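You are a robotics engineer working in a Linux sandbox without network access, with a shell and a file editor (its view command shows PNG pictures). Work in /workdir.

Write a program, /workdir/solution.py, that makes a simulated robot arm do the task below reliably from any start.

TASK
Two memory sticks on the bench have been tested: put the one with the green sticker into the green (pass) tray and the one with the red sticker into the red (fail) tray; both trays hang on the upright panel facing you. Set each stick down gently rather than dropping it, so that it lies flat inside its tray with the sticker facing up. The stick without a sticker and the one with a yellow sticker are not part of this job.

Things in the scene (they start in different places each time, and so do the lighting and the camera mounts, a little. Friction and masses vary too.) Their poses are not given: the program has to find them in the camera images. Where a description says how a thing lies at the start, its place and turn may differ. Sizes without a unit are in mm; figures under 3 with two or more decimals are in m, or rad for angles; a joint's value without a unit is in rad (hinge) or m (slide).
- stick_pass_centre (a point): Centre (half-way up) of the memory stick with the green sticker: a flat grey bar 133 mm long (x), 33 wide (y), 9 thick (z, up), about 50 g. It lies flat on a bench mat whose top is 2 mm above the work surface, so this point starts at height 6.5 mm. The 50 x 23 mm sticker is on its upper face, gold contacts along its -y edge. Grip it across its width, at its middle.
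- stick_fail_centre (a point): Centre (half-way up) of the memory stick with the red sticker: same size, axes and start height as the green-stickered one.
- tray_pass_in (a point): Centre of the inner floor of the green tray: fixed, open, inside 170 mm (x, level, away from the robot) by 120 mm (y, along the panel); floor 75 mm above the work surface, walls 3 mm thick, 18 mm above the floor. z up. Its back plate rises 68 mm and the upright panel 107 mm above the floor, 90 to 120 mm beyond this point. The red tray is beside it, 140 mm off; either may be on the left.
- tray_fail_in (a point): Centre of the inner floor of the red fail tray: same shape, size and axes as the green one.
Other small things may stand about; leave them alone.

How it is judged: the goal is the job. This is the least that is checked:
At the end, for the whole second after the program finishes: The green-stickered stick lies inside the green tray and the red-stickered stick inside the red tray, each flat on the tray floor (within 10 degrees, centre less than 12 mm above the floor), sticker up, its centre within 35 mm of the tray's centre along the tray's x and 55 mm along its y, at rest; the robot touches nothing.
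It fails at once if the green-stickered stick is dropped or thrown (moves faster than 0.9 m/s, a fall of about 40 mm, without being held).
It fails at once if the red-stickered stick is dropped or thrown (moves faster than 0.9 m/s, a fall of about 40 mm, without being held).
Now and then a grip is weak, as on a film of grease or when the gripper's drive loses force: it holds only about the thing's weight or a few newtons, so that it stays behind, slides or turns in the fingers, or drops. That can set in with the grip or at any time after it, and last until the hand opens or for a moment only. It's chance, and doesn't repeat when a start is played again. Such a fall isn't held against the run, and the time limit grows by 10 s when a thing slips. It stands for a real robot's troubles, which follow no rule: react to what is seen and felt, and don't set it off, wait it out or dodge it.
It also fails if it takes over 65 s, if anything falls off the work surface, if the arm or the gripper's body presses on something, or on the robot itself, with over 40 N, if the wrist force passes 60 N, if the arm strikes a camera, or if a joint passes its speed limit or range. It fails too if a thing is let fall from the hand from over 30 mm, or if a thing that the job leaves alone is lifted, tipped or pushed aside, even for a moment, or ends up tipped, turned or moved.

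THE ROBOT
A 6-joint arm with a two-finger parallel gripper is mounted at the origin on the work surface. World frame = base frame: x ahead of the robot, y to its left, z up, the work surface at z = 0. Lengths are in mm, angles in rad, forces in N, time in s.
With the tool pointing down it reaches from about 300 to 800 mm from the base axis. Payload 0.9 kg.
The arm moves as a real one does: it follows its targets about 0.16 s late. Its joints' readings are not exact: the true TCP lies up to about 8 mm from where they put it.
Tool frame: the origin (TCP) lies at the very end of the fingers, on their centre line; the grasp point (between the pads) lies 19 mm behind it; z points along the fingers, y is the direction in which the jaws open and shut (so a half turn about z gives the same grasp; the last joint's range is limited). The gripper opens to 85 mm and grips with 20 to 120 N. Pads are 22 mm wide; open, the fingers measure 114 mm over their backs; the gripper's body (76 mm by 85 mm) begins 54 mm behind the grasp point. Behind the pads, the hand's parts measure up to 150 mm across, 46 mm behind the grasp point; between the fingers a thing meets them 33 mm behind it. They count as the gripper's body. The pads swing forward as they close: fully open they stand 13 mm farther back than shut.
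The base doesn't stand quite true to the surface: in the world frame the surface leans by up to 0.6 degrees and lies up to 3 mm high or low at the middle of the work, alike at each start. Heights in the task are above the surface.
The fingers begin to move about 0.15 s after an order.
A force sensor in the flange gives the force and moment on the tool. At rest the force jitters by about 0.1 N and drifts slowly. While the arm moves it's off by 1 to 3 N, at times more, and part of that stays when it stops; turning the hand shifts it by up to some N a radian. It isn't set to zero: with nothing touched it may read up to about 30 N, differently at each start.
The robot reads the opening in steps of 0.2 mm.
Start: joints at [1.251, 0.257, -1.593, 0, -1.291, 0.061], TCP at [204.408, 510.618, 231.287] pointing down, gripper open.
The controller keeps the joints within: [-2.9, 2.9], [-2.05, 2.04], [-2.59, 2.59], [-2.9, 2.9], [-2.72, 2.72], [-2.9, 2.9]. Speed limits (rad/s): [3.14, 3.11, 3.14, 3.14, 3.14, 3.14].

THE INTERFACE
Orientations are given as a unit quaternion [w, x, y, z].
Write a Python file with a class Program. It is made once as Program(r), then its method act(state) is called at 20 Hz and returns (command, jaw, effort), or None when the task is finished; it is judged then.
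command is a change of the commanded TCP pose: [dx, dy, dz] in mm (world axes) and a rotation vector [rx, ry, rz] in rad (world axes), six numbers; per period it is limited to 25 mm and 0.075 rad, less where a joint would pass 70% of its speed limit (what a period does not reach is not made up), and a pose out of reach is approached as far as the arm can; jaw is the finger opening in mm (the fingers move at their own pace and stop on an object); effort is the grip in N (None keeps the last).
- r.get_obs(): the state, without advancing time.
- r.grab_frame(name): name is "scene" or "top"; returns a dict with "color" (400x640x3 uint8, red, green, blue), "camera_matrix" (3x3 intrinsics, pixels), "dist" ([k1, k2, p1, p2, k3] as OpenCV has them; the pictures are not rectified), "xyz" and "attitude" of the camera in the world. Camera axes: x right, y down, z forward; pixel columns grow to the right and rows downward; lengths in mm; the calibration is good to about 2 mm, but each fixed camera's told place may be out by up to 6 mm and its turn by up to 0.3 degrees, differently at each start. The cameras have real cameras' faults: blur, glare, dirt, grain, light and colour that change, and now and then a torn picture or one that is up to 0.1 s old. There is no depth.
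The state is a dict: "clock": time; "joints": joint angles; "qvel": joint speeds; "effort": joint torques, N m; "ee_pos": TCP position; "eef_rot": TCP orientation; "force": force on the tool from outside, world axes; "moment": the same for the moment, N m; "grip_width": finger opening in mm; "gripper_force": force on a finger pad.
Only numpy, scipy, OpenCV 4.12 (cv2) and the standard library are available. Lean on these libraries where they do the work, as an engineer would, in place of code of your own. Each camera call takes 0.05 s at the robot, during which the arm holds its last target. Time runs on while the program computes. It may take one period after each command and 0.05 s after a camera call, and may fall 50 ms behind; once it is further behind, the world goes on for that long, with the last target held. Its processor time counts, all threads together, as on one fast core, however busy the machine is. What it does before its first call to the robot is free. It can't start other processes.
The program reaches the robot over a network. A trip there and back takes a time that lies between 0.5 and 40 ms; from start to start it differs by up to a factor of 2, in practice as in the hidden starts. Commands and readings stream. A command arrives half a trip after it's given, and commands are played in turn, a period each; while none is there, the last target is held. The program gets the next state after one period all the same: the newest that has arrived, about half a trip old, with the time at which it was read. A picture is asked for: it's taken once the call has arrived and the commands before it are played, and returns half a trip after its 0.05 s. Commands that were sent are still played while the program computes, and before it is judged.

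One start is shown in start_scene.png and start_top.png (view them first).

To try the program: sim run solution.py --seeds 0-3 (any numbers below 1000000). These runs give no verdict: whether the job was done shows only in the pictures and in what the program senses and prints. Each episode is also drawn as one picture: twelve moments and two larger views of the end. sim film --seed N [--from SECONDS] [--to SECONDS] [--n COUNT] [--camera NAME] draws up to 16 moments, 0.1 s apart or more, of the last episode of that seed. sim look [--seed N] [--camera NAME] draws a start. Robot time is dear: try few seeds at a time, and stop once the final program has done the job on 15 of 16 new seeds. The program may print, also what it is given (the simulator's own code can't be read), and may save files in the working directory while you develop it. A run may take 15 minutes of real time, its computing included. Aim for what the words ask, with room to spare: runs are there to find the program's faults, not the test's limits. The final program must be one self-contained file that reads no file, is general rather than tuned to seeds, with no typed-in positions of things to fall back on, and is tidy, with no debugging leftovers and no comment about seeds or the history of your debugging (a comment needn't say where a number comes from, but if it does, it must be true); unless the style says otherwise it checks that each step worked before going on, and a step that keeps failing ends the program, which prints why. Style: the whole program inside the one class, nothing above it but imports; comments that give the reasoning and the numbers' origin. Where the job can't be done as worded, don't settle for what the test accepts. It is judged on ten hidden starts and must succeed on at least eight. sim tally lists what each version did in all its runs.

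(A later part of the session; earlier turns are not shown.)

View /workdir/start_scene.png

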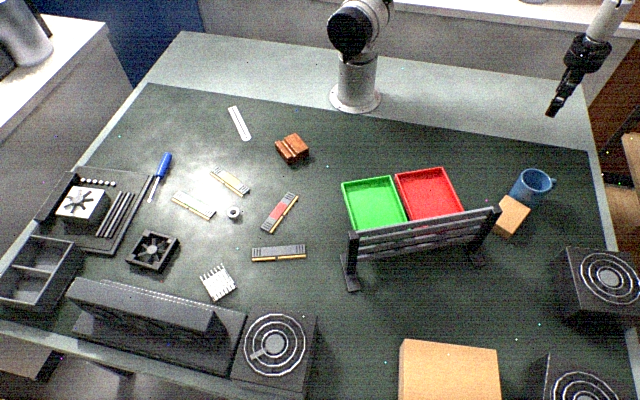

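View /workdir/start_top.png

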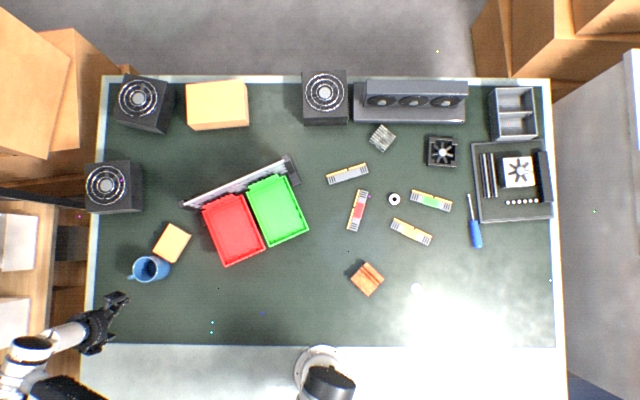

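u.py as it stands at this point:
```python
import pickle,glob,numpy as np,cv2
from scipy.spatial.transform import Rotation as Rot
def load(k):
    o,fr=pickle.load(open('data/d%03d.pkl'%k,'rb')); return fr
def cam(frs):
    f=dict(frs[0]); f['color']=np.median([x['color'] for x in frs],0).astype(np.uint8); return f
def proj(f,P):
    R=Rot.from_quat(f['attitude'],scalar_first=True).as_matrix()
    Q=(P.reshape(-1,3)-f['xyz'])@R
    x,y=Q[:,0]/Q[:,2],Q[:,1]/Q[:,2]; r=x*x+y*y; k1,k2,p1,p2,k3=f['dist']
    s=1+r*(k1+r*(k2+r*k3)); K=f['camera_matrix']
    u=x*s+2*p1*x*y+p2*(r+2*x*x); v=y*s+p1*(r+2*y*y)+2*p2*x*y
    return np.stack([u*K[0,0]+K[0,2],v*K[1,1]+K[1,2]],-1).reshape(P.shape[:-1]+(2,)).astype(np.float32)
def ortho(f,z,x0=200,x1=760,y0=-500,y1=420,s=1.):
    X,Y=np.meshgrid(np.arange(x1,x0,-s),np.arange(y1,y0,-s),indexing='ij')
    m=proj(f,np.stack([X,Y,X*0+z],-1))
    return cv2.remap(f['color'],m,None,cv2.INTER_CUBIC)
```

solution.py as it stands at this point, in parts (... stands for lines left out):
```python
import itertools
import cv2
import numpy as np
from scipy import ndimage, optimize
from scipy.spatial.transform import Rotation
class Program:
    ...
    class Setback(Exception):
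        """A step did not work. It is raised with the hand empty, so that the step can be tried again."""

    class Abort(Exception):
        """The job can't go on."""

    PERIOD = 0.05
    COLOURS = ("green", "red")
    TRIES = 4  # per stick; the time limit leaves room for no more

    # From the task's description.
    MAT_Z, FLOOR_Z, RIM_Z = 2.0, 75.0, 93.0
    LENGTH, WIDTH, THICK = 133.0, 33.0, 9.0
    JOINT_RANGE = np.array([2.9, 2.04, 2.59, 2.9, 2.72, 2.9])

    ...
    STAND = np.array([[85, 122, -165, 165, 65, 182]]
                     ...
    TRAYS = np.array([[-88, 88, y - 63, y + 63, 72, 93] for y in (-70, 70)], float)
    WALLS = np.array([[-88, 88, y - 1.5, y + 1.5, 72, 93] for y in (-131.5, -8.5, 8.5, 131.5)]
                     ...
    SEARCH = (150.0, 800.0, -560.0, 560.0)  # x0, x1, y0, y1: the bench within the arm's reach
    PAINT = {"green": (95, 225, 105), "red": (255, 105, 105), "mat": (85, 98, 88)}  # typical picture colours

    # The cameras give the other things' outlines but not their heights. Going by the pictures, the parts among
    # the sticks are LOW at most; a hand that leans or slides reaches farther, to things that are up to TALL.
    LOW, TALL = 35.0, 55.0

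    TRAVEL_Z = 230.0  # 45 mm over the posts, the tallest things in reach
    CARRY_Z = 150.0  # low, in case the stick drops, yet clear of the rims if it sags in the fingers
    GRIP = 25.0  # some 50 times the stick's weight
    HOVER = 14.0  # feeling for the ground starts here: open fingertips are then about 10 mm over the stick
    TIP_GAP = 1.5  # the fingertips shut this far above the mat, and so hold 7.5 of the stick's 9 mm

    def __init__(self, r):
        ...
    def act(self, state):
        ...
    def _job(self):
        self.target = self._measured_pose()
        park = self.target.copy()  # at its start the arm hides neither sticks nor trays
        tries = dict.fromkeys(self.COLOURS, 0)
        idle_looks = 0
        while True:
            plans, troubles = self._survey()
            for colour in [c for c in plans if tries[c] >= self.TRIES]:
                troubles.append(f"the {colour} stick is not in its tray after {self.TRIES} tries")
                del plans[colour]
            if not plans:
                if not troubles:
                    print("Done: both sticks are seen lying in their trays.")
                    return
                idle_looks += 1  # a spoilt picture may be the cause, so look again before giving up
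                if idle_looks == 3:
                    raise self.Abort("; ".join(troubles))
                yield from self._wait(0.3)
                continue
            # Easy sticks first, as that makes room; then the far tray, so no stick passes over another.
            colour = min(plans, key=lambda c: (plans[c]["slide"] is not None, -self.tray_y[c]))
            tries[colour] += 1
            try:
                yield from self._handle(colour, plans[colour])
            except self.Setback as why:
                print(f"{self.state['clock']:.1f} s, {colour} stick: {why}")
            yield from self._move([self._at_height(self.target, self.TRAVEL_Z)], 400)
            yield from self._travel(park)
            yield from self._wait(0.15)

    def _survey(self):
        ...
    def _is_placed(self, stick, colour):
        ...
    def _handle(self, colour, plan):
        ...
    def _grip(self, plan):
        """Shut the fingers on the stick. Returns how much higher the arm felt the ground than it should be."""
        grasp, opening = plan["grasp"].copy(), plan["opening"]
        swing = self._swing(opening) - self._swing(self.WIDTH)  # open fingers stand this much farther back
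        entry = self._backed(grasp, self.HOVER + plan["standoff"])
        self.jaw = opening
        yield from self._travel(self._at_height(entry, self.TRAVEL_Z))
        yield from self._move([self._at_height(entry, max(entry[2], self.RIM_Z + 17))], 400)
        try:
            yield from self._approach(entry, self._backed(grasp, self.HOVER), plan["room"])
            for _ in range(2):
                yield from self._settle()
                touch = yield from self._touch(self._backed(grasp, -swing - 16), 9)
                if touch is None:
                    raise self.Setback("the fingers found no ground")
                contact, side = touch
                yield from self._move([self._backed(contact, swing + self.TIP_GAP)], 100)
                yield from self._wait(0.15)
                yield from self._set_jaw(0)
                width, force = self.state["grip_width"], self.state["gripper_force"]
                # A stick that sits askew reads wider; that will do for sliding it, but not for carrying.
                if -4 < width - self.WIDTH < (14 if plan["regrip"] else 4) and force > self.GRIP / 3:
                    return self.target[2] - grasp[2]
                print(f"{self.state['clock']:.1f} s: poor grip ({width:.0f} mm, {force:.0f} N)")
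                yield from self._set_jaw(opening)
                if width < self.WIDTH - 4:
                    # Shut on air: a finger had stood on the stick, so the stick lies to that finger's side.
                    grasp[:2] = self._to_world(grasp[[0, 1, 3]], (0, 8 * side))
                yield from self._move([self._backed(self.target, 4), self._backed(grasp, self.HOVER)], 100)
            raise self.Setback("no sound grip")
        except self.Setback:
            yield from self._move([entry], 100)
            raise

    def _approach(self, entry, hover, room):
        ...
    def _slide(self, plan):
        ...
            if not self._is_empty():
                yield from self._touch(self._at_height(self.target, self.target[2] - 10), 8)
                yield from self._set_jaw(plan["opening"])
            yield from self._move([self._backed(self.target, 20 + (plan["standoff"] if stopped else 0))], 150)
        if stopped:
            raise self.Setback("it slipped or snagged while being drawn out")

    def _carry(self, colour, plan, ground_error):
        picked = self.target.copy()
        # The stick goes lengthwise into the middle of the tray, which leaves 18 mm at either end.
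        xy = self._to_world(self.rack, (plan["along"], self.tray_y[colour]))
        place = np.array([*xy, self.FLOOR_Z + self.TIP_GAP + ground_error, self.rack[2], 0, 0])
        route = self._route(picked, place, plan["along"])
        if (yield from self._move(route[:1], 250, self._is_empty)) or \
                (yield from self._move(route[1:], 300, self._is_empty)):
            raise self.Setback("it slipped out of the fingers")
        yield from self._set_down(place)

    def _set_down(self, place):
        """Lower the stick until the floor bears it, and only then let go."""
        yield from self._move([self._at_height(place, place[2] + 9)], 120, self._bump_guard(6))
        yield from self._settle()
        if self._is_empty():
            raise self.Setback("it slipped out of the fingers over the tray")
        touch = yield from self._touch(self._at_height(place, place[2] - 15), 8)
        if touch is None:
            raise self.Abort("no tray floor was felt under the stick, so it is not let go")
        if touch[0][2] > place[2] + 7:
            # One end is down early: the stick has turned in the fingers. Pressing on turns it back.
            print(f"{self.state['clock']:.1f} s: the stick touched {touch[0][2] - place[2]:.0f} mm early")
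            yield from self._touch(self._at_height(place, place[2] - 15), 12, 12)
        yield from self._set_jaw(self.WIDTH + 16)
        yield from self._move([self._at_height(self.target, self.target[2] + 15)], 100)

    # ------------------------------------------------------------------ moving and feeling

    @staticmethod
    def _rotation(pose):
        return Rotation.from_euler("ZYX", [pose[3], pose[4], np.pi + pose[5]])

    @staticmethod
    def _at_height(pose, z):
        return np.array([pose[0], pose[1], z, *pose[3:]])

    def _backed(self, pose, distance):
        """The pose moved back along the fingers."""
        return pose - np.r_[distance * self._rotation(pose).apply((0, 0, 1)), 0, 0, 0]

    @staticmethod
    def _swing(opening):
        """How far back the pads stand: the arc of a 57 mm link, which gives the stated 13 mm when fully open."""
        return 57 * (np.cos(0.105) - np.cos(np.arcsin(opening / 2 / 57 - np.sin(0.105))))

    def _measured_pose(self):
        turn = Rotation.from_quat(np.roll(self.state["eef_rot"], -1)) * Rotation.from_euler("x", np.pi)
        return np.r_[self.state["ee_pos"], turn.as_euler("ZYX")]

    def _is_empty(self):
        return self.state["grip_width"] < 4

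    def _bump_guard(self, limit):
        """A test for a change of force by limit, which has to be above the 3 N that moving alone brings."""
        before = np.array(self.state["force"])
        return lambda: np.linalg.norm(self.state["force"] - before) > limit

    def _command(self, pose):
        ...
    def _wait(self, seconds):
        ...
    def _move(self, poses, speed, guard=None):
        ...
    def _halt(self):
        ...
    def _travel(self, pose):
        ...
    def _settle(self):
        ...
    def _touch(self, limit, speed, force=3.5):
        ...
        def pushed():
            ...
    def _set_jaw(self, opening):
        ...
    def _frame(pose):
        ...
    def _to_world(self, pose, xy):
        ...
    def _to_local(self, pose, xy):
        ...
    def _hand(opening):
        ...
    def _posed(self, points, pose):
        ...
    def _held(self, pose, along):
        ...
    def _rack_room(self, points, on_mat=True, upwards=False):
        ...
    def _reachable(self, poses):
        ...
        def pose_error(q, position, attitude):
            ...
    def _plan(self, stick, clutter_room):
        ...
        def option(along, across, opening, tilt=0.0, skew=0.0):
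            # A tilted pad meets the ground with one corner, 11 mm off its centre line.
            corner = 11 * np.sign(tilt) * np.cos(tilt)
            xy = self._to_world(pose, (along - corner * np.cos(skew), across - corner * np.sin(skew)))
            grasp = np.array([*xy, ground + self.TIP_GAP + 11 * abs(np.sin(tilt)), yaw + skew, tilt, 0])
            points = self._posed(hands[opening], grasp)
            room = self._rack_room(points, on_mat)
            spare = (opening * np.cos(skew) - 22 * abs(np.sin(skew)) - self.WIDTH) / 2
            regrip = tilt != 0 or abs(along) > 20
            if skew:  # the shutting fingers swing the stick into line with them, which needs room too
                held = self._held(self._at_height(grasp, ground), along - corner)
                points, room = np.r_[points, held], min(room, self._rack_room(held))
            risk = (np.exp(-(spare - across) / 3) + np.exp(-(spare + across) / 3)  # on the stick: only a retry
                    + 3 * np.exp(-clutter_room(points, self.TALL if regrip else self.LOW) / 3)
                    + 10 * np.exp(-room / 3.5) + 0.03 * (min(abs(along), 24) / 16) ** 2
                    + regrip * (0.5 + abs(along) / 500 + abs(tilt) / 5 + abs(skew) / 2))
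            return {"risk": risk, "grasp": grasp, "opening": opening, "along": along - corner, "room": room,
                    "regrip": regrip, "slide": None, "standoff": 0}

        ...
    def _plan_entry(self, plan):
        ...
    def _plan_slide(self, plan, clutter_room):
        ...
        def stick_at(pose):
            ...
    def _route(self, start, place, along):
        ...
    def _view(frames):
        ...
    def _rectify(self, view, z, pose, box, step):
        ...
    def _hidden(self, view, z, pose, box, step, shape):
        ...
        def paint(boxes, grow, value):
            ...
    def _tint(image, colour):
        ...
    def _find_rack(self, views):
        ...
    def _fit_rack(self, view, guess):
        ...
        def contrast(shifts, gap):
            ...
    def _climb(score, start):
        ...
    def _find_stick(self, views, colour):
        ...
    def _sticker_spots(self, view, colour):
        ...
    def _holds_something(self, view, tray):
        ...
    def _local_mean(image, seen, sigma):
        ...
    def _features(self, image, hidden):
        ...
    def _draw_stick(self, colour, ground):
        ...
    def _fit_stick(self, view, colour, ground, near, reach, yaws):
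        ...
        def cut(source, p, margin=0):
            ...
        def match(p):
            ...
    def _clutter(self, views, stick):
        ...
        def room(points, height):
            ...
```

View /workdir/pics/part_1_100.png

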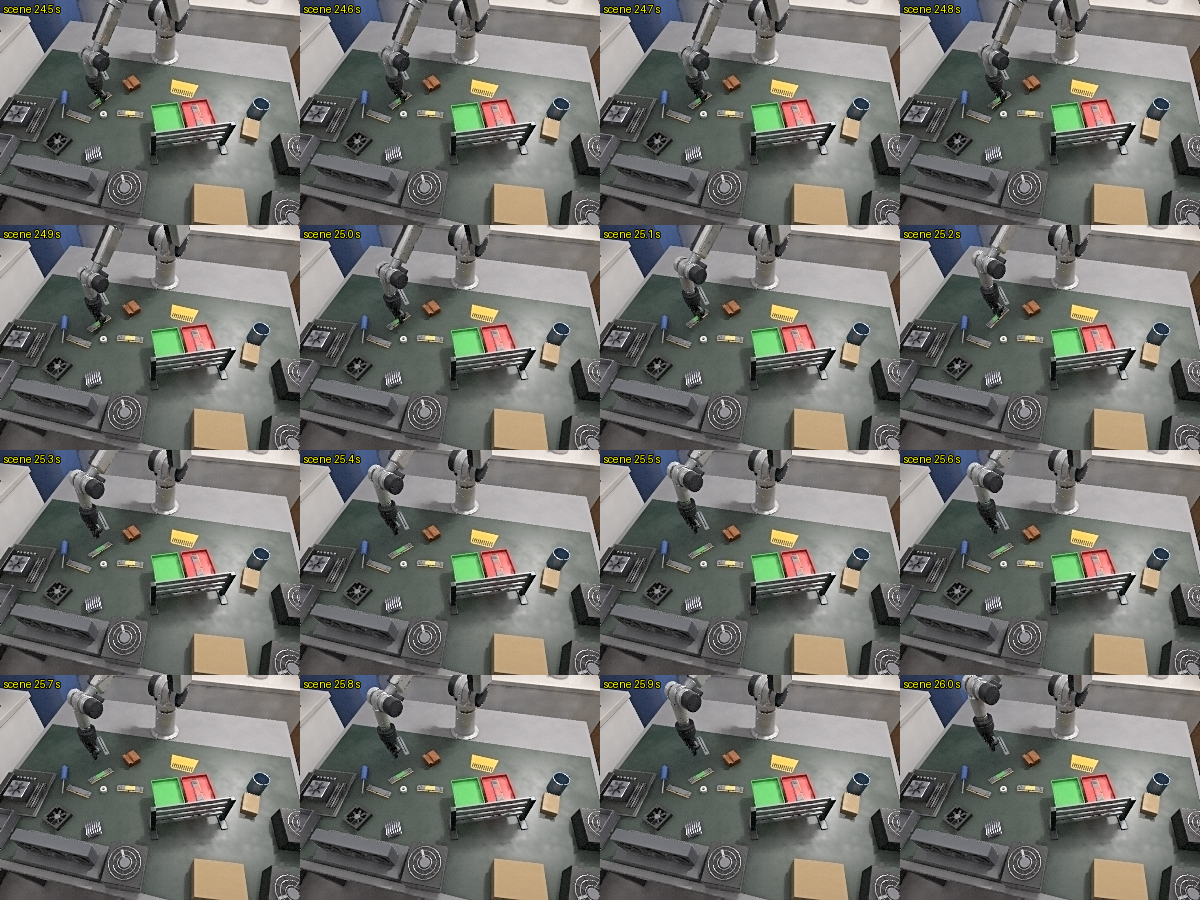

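```bash
cd /workdir; python3 - <<'E'
s=open('solution.py').read()
def rep(a,b):
    global s
    assert s.count(a)==1,(a,s.count(a)); s=s.replace(a,b)
a=s.index('    def _carry(self'); b=s.index('    # ------------------------------------------------------------------ moving')
s=s[:a]+'''    def _carry(self, colour, plan, ground_error):
        # The stick goes lengthwise into the middle of the tray, which leaves 18 mm at either end.
        xy = self._to_world(self.rack, (plan["along"], self.tray_y[colour]))
        place = np.array([*xy, self.FLOOR_Z + self.TIP_GAP + ground_error, self.rack[2], 0, 0])
        route = self._route(self.target, place, plan["along"])
        yield from self._lift(route[0])
        # From here on the tray is the nearest safe place, so only losing the stick stops the move.
        if (yield from self._move(route[1:], 300, self._is_empty)):
            raise self.Setback("it slipped out of the fingers")
        yield from self._set_down(place)
        yield from self._move([self._at_height(self.target, self.target[2] + 15)], 100)

    def _lift(self, top):
        """Lift the stick. If the grip is felt to weaken, put it back before it falls and grip afresh."""
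        picked = self.target.copy()
        for regrips in range(3):
            if regrips:
                yield from self._move([picked], 100)
                yield from self._wait(0.15)
                yield from self._set_jaw(0)
            if not (yield from self._move([top], 250, self._is_weak)):
                return
            print(f"{self.state['clock']:.1f} s: the grip weakened during the lift")
            yield from self._set_down(picked)
        raise self.Setback("the grip keeps weakening")

    def _set_down(self, place):
        """Lower the stick until the ground bears it, and only then let go."""
        bumped = self._bump_guard(6)
        # 9 mm short of the ground allows for a stick that has slid down to the fingertips.
        yield from self._move([self._at_height(place, place[2] + 9)], 120, lambda: bumped() or self._is_empty())
        yield from self._settle()
        if self._is_empty():
            raise self.Setback("it slipped out of the fingers")
        lowest = self._at_height(place, place[2] - 15)
        touch = yield from self._touch(lowest, 8)
        if touch is None:
            raise self.Abort("no ground was felt under the stick, so it is not let go")
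        if touch[0][2] > place[2] + 8:
            # One end is down early: the stick has turned in the fingers. Pressing on turns it back.
            print(f"{self.state['clock']:.1f} s: the stick touched {touch[0][2] - place[2]:.0f} mm early")
            yield from self._touch(lowest, 12, 12)
        yield from self._set_jaw(self.WIDTH + 15)  # no wider than the narrowest opening a grip is planned with

'''+s[b:]
rep('''    def _bump_guard(''','''    def _is_weak(self):
        """In trials a failing grip's force fell to about a third before the stick slid."""
        return self.state["gripper_force"] < self.GRIP / 2 or self._is_empty()

    def _bump_guard(''')
rep('''            # Easy sticks first, as that makes room; then the far tray, so no stick passes over another.
            colour = min(plans, key=lambda c: (plans[c]["slide"] is not None, -self.tray_y[c]))
''','''            # A stick astray in a tray goes first, lest the other is put on top of it; one that must be drawn
            # out goes last, when there is most room. Else the far tray first, so no stick passes over another.
            colour = min(plans, key=lambda c: (plans[c]["on_mat"], plans[c]["slide"] is not None, -self.tray_y[c]))
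''')
rep('"regrip": regrip, "slide"','"on_mat": on_mat, "regrip": regrip, "slide"')
open('solution.py','w').write(s)
E
cat > inj_tail.py <<'E'

_Q=Program
class Program(_Q):
    n=0; fake=0
    def _handle(s,c,p):
        s.n+=1; s.mode={393:'A',398:'B',383:'C'}[int(s.views[0][0]['xyz'][0])]
        if s.mode=='A' and s.n==1: p['grasp'][:2]=s._to_world(p['grasp'][[0,1,3]],(0,20))
        yield from super()._handle(c,p)
    def _is_weak(s):
        if s.mode=='A' and s.n==2 and not s.fake and s.state['ee_pos'][2]>12: s.fake=1; return True
        return super()._is_weak()
    def _carry(s,c,p,g):
        rack=s.rack.copy()
        if s.n==1 and s.mode=='B': s.rack=np.array([*s._to_world(rack,(15,-2*s.tray_y[c]+8)),rack[2]+.2]); 
        if s.n==1 and s.mode=='C': s.rack=np.array([*s._to_world(rack,(-32,0)),rack[2]])
        yield from super()._carry(c,p,g); s.rack=rack
E
cat solution.py dbg_tail.py inj_tail.py > inj.py; sim run inj.py --seeds 101,103,105 | cut -c1-220
```

```text
seed 101: ran (43.07 s, 2.14 s of it while the program computed)
  peaks (forces smoothed over 0.04 s; joint_speed as a share of its limit): {'wrist_N': 16.8, 'joint_speed': 0.3}
  printed:
     see green [ 437.08 -197.16    1.85]
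     see red [ 619.55 -244.87    0.96]
    0.0 red {'risk': 0.01, 'grasp': array([ 603.15, -233.43,    3.5 ,    0.96,    0.  ,    0.  ]), 'opening': 66.0, 'along': 0.0, 'room': 233.0, 'on_mat': 1.0, 'regrip': 0.0, 'slide': None, 'standoff': 0.0}
      6.2 touch (array([ 603.32, -233.21,    8.21]), -1)
    7.3 s: poor grip (0 mm, 0 N)
      11.0 touch (array([ 609.87, -237.77,   -0.78]), -1)
      17.6 touch (array([491.01, 268.96,  78.68]), 1)
     see green [ 437.13 -197.15    1.85]
     see red in red [-1.52 -1.84] -0.01
    20.3 green {'risk': 0.01, 'grasp': array([ 437.13, -197.15,    3.5 ,   -1.3 ,    0.  ,    0.  ]), 'opening': 66.0, 'along': 0.0, 'room': 208.23, 'on_mat': 1.0, 'regrip': 0.0, 'slide': None, 'standoff': 0.0}
      27.9 touch (array([ 437.24, -196.9 ,   -0.76]), -1)
    29.1 s: the grip weakened during the lift
      31.0 touch (array([ 437.35, -196.71,    6.34]), -1)
      37.3 touch (array([522.36, 132.57,  78.69]), 1)
     see green in green [4.07 1.34] 0.0
     see red in red [-1.55 -1.82] -0.0
    Done: both sticks are seen lying in their trays.
    logs/r393.108.pkl
seed 103: ran (53.37 s, 4.65 s of it while the program computed)
  peaks (forces smoothed over 0.04 s; joint_speed as a share of its limit): {'wrist_N': 13.77, 'joint_speed': 0.3}
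  printed:
     see green [ 411.66 -297.66    4.89]
     see red [ 524.59 -106.93    5.07]
    0.0 green {'risk': 0.01, 'grasp': array([ 411.66, -297.66,    3.5 ,   -1.4 ,    0.  ,    0.  ]), 'opening': 66.0, 'along': 0.0, 'room': 253.09, 'on_mat': 1.0, 'regrip': 0.0, 'slide': None, 'standoff': 0.0}
      7.9 touch (array([ 411.8, -297.4,   -0. ]), -1)
      14.4 touch (array([481.87,  93.67,  78.9 ]), 1)
     see green in red [ 7.27 10.96] -0.2
     see red [ 524.59 -106.93    5.07]
    17.4 green {'risk': 0.28, 'grasp': array([475.95,  85.74,  76.5 ,   0.61,   0.  ,   0.  ]), 'opening': 60.0, 'along': -16.0, 'room': 14.25, 'on_mat': 0.0, 'regrip': 0.0, 'slide': None, 'standoff': 0.0}
      24.6 touch (array([476.08,  85.98,  73.1 ]), -1)
      30.4 touch (array([413.59, 209.56,  79.06]), 1)
     see green in green [-1.44 -2.  ] 0.03
     see red [ 524.57 -106.89    5.07]
    33.1 red {'risk': 0.01, 'grasp': array([ 524.57, -106.89,    3.5 ,   -1.21,    0.  ,    0.  ]), 'opening': 66.0, 'along': 0.0, 'room': 81.74, 'on_mat': 1.0, 'regrip': 0.0, 'slide': None, 'standoff': 0.0}
      41.1 touch (array([ 524.67, -106.66,   -1.22]), -1)
      47.2 touch (array([483.43,  87.26,  78.64]), -1)
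     see green in green [-1.49 -2.06] 0.03
     see red in red [4.78 2.03] -0.01
    Done: both sticks are seen lying in their trays.
    logs/r398.839.pkl
seed 105: ran (49.82 s, 3.88 s of it while the program computed)
  peaks (forces smoothed over 0.04 s; joint_speed as a share of its limit): {'wrist_N': 30.04, 'joint_speed': 0.35}
  printed:
     see green [636.37 -77.67   1.86]
     see red [ 462.53 -322.24    2.88]
    0.0 red {'risk': 0.01, 'grasp': array([ 462.53, -322.24,    3.5 ,   -0.26,    0.  ,    0.  ]), 'opening': 66.0, 'along': 0.0, 'room': 294.05, 'on_mat': 1.0, 'regrip': 0.0, 'slide': None, 'standoff': 0.0}
      7.5 touch (array([ 462.7 , -321.97,    0.15]), -1)
      13.1 touch (array([398.43, 249.13,  89.09]), -1)
    13.1 s: the stick touched 9 mm early
      13.5 touch (array([398.49, 249.16,  88.85]), -1)
     see green [636.43 -77.66   1.86]
     see red in red [-40.45   4.9 ] 0.06
    16.1 red {'risk': 0.15, 'grasp': array([388.85, 247.38,  76.5 ,   0.27,   0.  ,   0.  ]), 'opening': 54.0, 'along': 0.0, 'room': 17.87, 'on_mat': 0.0, 'regrip': 0.0, 'slide': None, 'standoff': 0.0}
      22.7 touch (array([389.06, 247.67,  74.65]), -1)
      27.0 touch (array([428.18, 259.05,  77.8 ]), -1)
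     see green [636.38 -77.67   1.86]
     see red in red [13.44  2.98] -0.05
    29.7 green {'risk': 0.01, 'grasp': array([636.38, -77.67,   3.5 ,  -1.28,   0.  ,   0.  ]), 'opening': 66.0, 'along': 0.0, 'room': 104.59, 'on_mat': 1.0, 'regrip': 0.0, 'slide': None, 'standoff': 0.0}
      37.6 touch (array([636.53, -77.41,  -1.33]), -1)
      43.9 touch (array([473.82, 126.84,  78.46]), -1)
     see green in green [3.78 3.82] 0.0
     see red in red [13.34  2.94] -0.05
    Done: both sticks are seen lying in their trays.
    logs/r383.308.pkl
seed 101 drawn, picture: /workdir/pics/film_75_101.png
seed 103 drawn, picture: /workdir/pics/film_75_103.png
seed 105 drawn, picture: /workdir/pics/film_75_105.png
3 run
```

```bash
cd /workdir; python3 - <<'E'
s=open('solution.py').read()
def rep(a,b):
    global s
    assert s.count(a)==1,(a,s.count(a)); s=s.replace(a,b)
rep('''            yield from self._move([entry], 100)
            raise
''','''            if self.target[2] < entry[2]:  # back out to where the way up is clear
                yield from self._move([entry], 100)
            raise
''')
rep("# 45 mm over the posts, the tallest things in reach","# 45 mm over the rack's posts")
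rep("TRIES = 4  # per stick; the time limit leaves room for no more","TRIES = 4  # per stick; at some 15 s each, more would not fit the time limit")
open('solution.py','w').write(s)
E
cat > t11.py <<'E'
from u import *
from solution import Program
T=[];F=[]
for k in range(56):
    p=Program(None); fr=load(k); V=[p._view(fr[n][:3]) for n in ('top','scene')]; p._find_rack(V)
    for v,r in zip(V,p.rack_in_view): v['rack']=r
    o=p._fit_stick
    for c in p.COLOURS:
        L=[]
        def w(*a):
            f=o(*a); len(a[-1])>1 and L.append(f); return f
        p._fit_stick=w; st=p._find_stick(V,c)
        near=[np.linalg.norm(f['pose'][:2]-st['pose'][:2])<20 for f in L]
        T.append(max(f['match'] for f,n in zip(L,near) if n)); F+=[(round(float(f['match']),2),int(f['tint']),k,f['ground']) for f,n in zip(L,near) if not n]
print(np.sort(T)[:5]); print(sorted(F)[-6:]); print(sorted(f for f in F if f[1]>15)[-6:])
E
OMP_NUM_THREADS=1 python3 t11.py; python3 -m pyflakes solution.py 2>&1 | head -3; awk 'length>120' solution.py; sed -n 1,235p solution.py
```

```text
[0.64449215 0.69086492 0.73447055 0.74025136 0.74162751]
[(0.49, 105, 45, 'green'), (0.51, 4, 0, 'green'), (0.52, -4, 51, 'green'), (0.55, 0, 45, 'mat'), (0.55, 13, 44, 'red'), (0.57, 0, 51, 'mat')]
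[(0.43, 26, 55, 'green'), (0.45, 20, 18, 'green'), (0.46, 19, 51, 'green'), (0.48, 19, 10, 'red'), (0.49, 46, 44, 'green'), (0.49, 105, 45, 'green')]
import itertools

import cv2
import numpy as np
from scipy import ndimage, optimize
from scipy.spatial.transform import Rotation


class Program:
    """Sorts the green- and the red-stickered memory stick into the trays of their colour.

    The job is one loop: look with the arm parked, pick a stick that is not yet in its tray, move it,
    look again. So the check of one move is the start of the next, and a stick that slipped is simply
    found again wherever it fell. A stick that the rack covers is first drawn out along the mat.

    Units are mm, rad, N and s. A flat pose is (x, y, yaw). A hand pose is (x, y, z, yaw, tilt, roll) of the
    TCP, with tilt = roll = 0 for fingers straight down; tilt is about the axis along which the jaws shut.
    The steps are generators that yield one command per period.
    """

    class Setback(Exception):
        """A step did not work. It is raised with the hand empty, so that the step can be tried again."""

    class Abort(Exception):
        """The job can't go on."""

    PERIOD = 0.05
    COLOURS = ("green", "red")
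    TRIES = 4  # per stick; at some 15 s each, more would not fit the time limit

    # From the task's description.
    MAT_Z, FLOOR_Z, RIM_Z = 2.0, 75.0, 93.0
    LENGTH, WIDTH, THICK = 133.0, 33.0, 9.0
    JOINT_RANGE = np.array([2.9, 2.04, 2.59, 2.9, 2.72, 2.9])

    # The rack as boxes (x0, x1, y0, y1, z0, z1) about the point midway between the trays' centres, in the
    # trays' axes. Trays and panel are from the description; posts and feet are estimated from pictures.
    STAND = np.array([[85, 122, -165, 165, 65, 182]]
                     + [[98, 122, y - 12, y + 12, 0, 185] for y in (-160, 160)]
                     + [[40, 180, y - 17, y + 17, 0, 12] for y in (-160, 160)], float)
    TRAYS = np.array([[-88, 88, y - 63, y + 63, 72, 93] for y in (-70, 70)], float)
    WALLS = np.array([[-88, 88, y - 1.5, y + 1.5, 72, 93] for y in (-131.5, -8.5, 8.5, 131.5)]
                     + [[-88, -85, -133, 133, 72, 93]], float)

    SEARCH = (150.0, 800.0, -560.0, 560.0)  # x0, x1, y0, y1: the bench within the arm's reach
    PAINT = {"green": (95, 225, 105), "red": (255, 105, 105), "mat": (85, 98, 88)}  # typical picture colours

    # The cameras give the other things' outlines but not their heights. Going by the pictures, the parts among
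    # the sticks are LOW at most; a hand that leans or slides reaches farther, to things that are up to TALL.
    LOW, TALL = 35.0, 55.0

    TRAVEL_Z = 230.0  # 45 mm over the rack's posts
    CARRY_Z = 150.0  # low, in case the stick drops, yet clear of the rims if it sags in the fingers
    GRIP = 25.0  # some 50 times the stick's weight
    HOVER = 14.0  # feeling for the ground starts here: open fingertips are then about 10 mm over the stick
    TIP_GAP = 1.5  # the fingertips shut this far above the mat, and so hold 7.5 of the stick's 9 mm

    def __init__(self, r):
        cv2.setNumThreads(1)  # all threads' time is counted, so more of them gain nothing
        self.r = r
        self.templates = {(c, ground): self._draw_stick(c, ground) for c in self.COLOURS for ground in self.PAINT}
        self.outline = np.array([(x, y, 5.0) for x in np.linspace(-0.5, 0.5, 15) * self.LENGTH
                                 for y in (-self.WIDTH / 2, 0, self.WIDTH / 2)])
        self.state = self.target = None
        self.rack = self.rack_in_view = self.tray_y = None
        self.jaw = 85.0
        self.steps = self._job()

    def act(self, state):
        self.state = state
        try:
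            command = next(self.steps, None)
        except self.Abort as why:
            print(f"Stopped: {why}.")
            return None
        return None if command is None else (command, self.jaw, self.GRIP)

    # ------------------------------------------------------------------ the job

    def _job(self):
        self.target = self._measured_pose()
        park = self.target.copy()  # at its start the arm hides neither sticks nor trays
        tries = dict.fromkeys(self.COLOURS, 0)
        idle_looks = 0
        while True:
            plans, troubles = self._survey()
            for colour in [c for c in plans if tries[c] >= self.TRIES]:
                troubles.append(f"the {colour} stick is not in its tray after {self.TRIES} tries")
                del plans[colour]
            if not plans:
                if not troubles:
                    print("Done: both sticks are seen lying in their trays.")
                    return
                idle_looks += 1  # a spoilt picture may be the cause, so look again before giving up
                if idle_looks == 3:
                    raise self.Abort("; ".join(troubles))
                yield from self._wait(0.3)
                continue
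            # A stick astray in a tray goes first, lest the other is put on top of it; one that must be drawn
            # out goes last, when there is most room. Else the far tray first, so no stick passes over another.
            colour = min(plans, key=lambda c: (plans[c]["on_mat"], plans[c]["slide"] is not None, -self.tray_y[c]))
            tries[colour] += 1
            try:
                yield from self._handle(colour, plans[colour])
            except self.Setback as why:
                print(f"{self.state['clock']:.1f} s, {colour} stick: {why}")
            yield from self._move([self._at_height(self.target, self.TRAVEL_Z)], 400)
            yield from self._travel(park)
            yield from self._wait(0.15)

    def _survey(self):
        """Look. Returns a plan for each stick that needs moving, and what stands in the way of the others."""
        views = [self._view([self.r.grab_frame(name) for _ in range(3)]) for name in ("top", "scene")]
        if self.rack is None and not self._find_rack(views):
            return {}, ["the trays cannot be seen"]
        for view, rack in zip(views, self.rack_in_view):
            view["rack"] = rack
        plans, troubles = {}, []
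        for colour in self.COLOURS:
            stick = self._find_stick(views, colour)
            if stick is None:
                troubles.append(f"the {colour} stick cannot be seen sticker up")
            elif not self._is_placed(stick, colour):
                plan = self._plan(stick, self._clutter(views, stick))
                if plan is None:
                    troubles.append(f"the hand cannot get at the {colour} stick without striking the rack")
                else:
                    plans[colour] = plan
        return plans, troubles

    def _is_placed(self, stick, colour):
        """A stick whose whole outline is between the walls (170 x 120) can only be lying flat on the floor."""
        points = self._to_local(self.rack, self._to_world(stick["pose"], self.outline[:, :2]))
        return stick["ground"] == colour and np.all(np.abs(points - (0, self.tray_y[colour])) < (84, 60))

    def _handle(self, colour, plan):
        """One go at a stick: into its tray, or, if it can't be gripped at its middle, out into the open."""
        ground_error = yield from self._grip(plan)
        if plan["slide"] is not None:
            yield from self._slide(plan)
        if not plan["regrip"]:
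            yield from self._carry(colour, plan, ground_error)

    def _grip(self, plan):
        """Shut the fingers on the stick. Returns how much higher the arm felt the ground than it should be."""
        grasp, opening = plan["grasp"].copy(), plan["opening"]
        swing = self._swing(opening) - self._swing(self.WIDTH)  # open fingers stand this much farther back
        entry = self._backed(grasp, self.HOVER + plan["standoff"])
        self.jaw = opening
        yield from self._travel(self._at_height(entry, self.TRAVEL_Z))
        yield from self._move([self._at_height(entry, max(entry[2], self.RIM_Z + 17))], 400)
        try:
            yield from self._approach(entry, self._backed(grasp, self.HOVER), plan["room"])
            for _ in range(2):
                yield from self._settle()
                touch = yield from self._touch(self._backed(grasp, -swing - 16), 9)
                if touch is None:
                    raise self.Setback("the fingers found no ground")
                contact, side = touch
                yield from self._move([self._backed(contact, swing + self.TIP_GAP)], 100)
                yield from self._wait(0.15)
                yield from self._set_jaw(0)
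                width, force = self.state["grip_width"], self.state["gripper_force"]
                # A stick that sits askew reads wider; that will do for sliding it, but not for carrying.
                if -4 < width - self.WIDTH < (14 if plan["regrip"] else 4) and force > self.GRIP / 3:
                    return self.target[2] - grasp[2]
                print(f"{self.state['clock']:.1f} s: poor grip ({width:.0f} mm, {force:.0f} N)")
                yield from self._set_jaw(opening)
                if width < self.WIDTH - 4:
                    # Shut on air: a finger had stood on the stick, so the stick lies to that finger's side.
                    grasp[:2] = self._to_world(grasp[[0, 1, 3]], (0, 8 * side))
                yield from self._move([self._backed(self.target, 4), self._backed(grasp, self.HOVER)], 100)
            raise self.Setback("no sound grip")
        except self.Setback:
            if self.target[2] < entry[2]:  # back out to where the way up is clear
                yield from self._move([entry], 100)
            raise

    def _approach(self, entry, hover, room):
        """Come down past the rack: the less room, the slower, so that a touch is felt while it is light."""
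        if room < 30:
            yield from self._settle()
        speed = 250 if room >= 30 else 70
        legs = [([entry, hover], speed)]
        if room < 12:  # the hand's wide part, 42 mm over the fingertips, reaches the rim at about this height
            legs = [([self._at_height(entry, max(entry[2], self.RIM_Z - 35))], speed), ([entry, hover], 20)]
        for poses, speed in legs:
            if (yield from self._move(poses, speed, self._bump_guard(8))):
                raise self.Setback("the hand met something on its way in")

    def _slide(self, plan):
        """Draw the stick out, just off the mat. If the grip won't do for carrying, let go there."""
        lifted = self._at_height(self.target, self.target[2] + 3)
        yield from self._move([lifted], 100)
        bumped = self._bump_guard(8)
        stopped = yield from self._move([lifted + plan["slide"] - plan["grasp"]], 90,
                                        lambda: bumped() or self._is_empty())
        if stopped or plan["regrip"]:
            yield from self._settle()
            if not self._is_empty():
                yield from self._touch(self._at_height(self.target, self.target[2] - 10), 8)
                yield from self._set_jaw(plan["opening"])
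            yield from self._move([self._backed(self.target, 20 + (plan["standoff"] if stopped else 0))], 150)
        if stopped:
            raise self.Setback("it slipped or snagged while being drawn out")

    def _carry(self, colour, plan, ground_error):
        # The stick goes lengthwise into the middle of the tray, which leaves 18 mm at either end.
        xy = self._to_world(self.rack, (plan["along"], self.tray_y[colour]))
        place = np.array([*xy, self.FLOOR_Z + self.TIP_GAP + ground_error, self.rack[2], 0, 0])
        route = self._route(self.target, place, plan["along"])
        yield from self._lift(route[0])
        # From here on the tray is the nearest safe place, so only losing the stick stops the move.
        if (yield from self._move(route[1:], 300, self._is_empty)):
            raise self.Setback("it slipped out of the fingers")
        yield from self._set_down(place)
        yield from self._move([self._at_height(self.target, self.target[2] + 15)], 100)

    def _lift(self, top):
        """Lift the stick. If the grip is felt to weaken, put it back before it falls and grip afresh."""
        picked = self.target.copy()
        for regrips in range(3):
            if regrips:
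                yield from self._move([picked], 100)
                yield from self._wait(0.15)
                yield from self._set_jaw(0)
            if not (yield from self._move([top], 250, self._is_weak)):
                return
            print(f"{self.state['clock']:.1f} s: the grip weakened during the lift")
            yield from self._set_down(picked)
        raise self.Setback("the grip keeps weakening")

    def _set_down(self, place):
        """Lower the stick until the ground bears it, and only then let go."""
        bumped = self._bump_guard(6)
```

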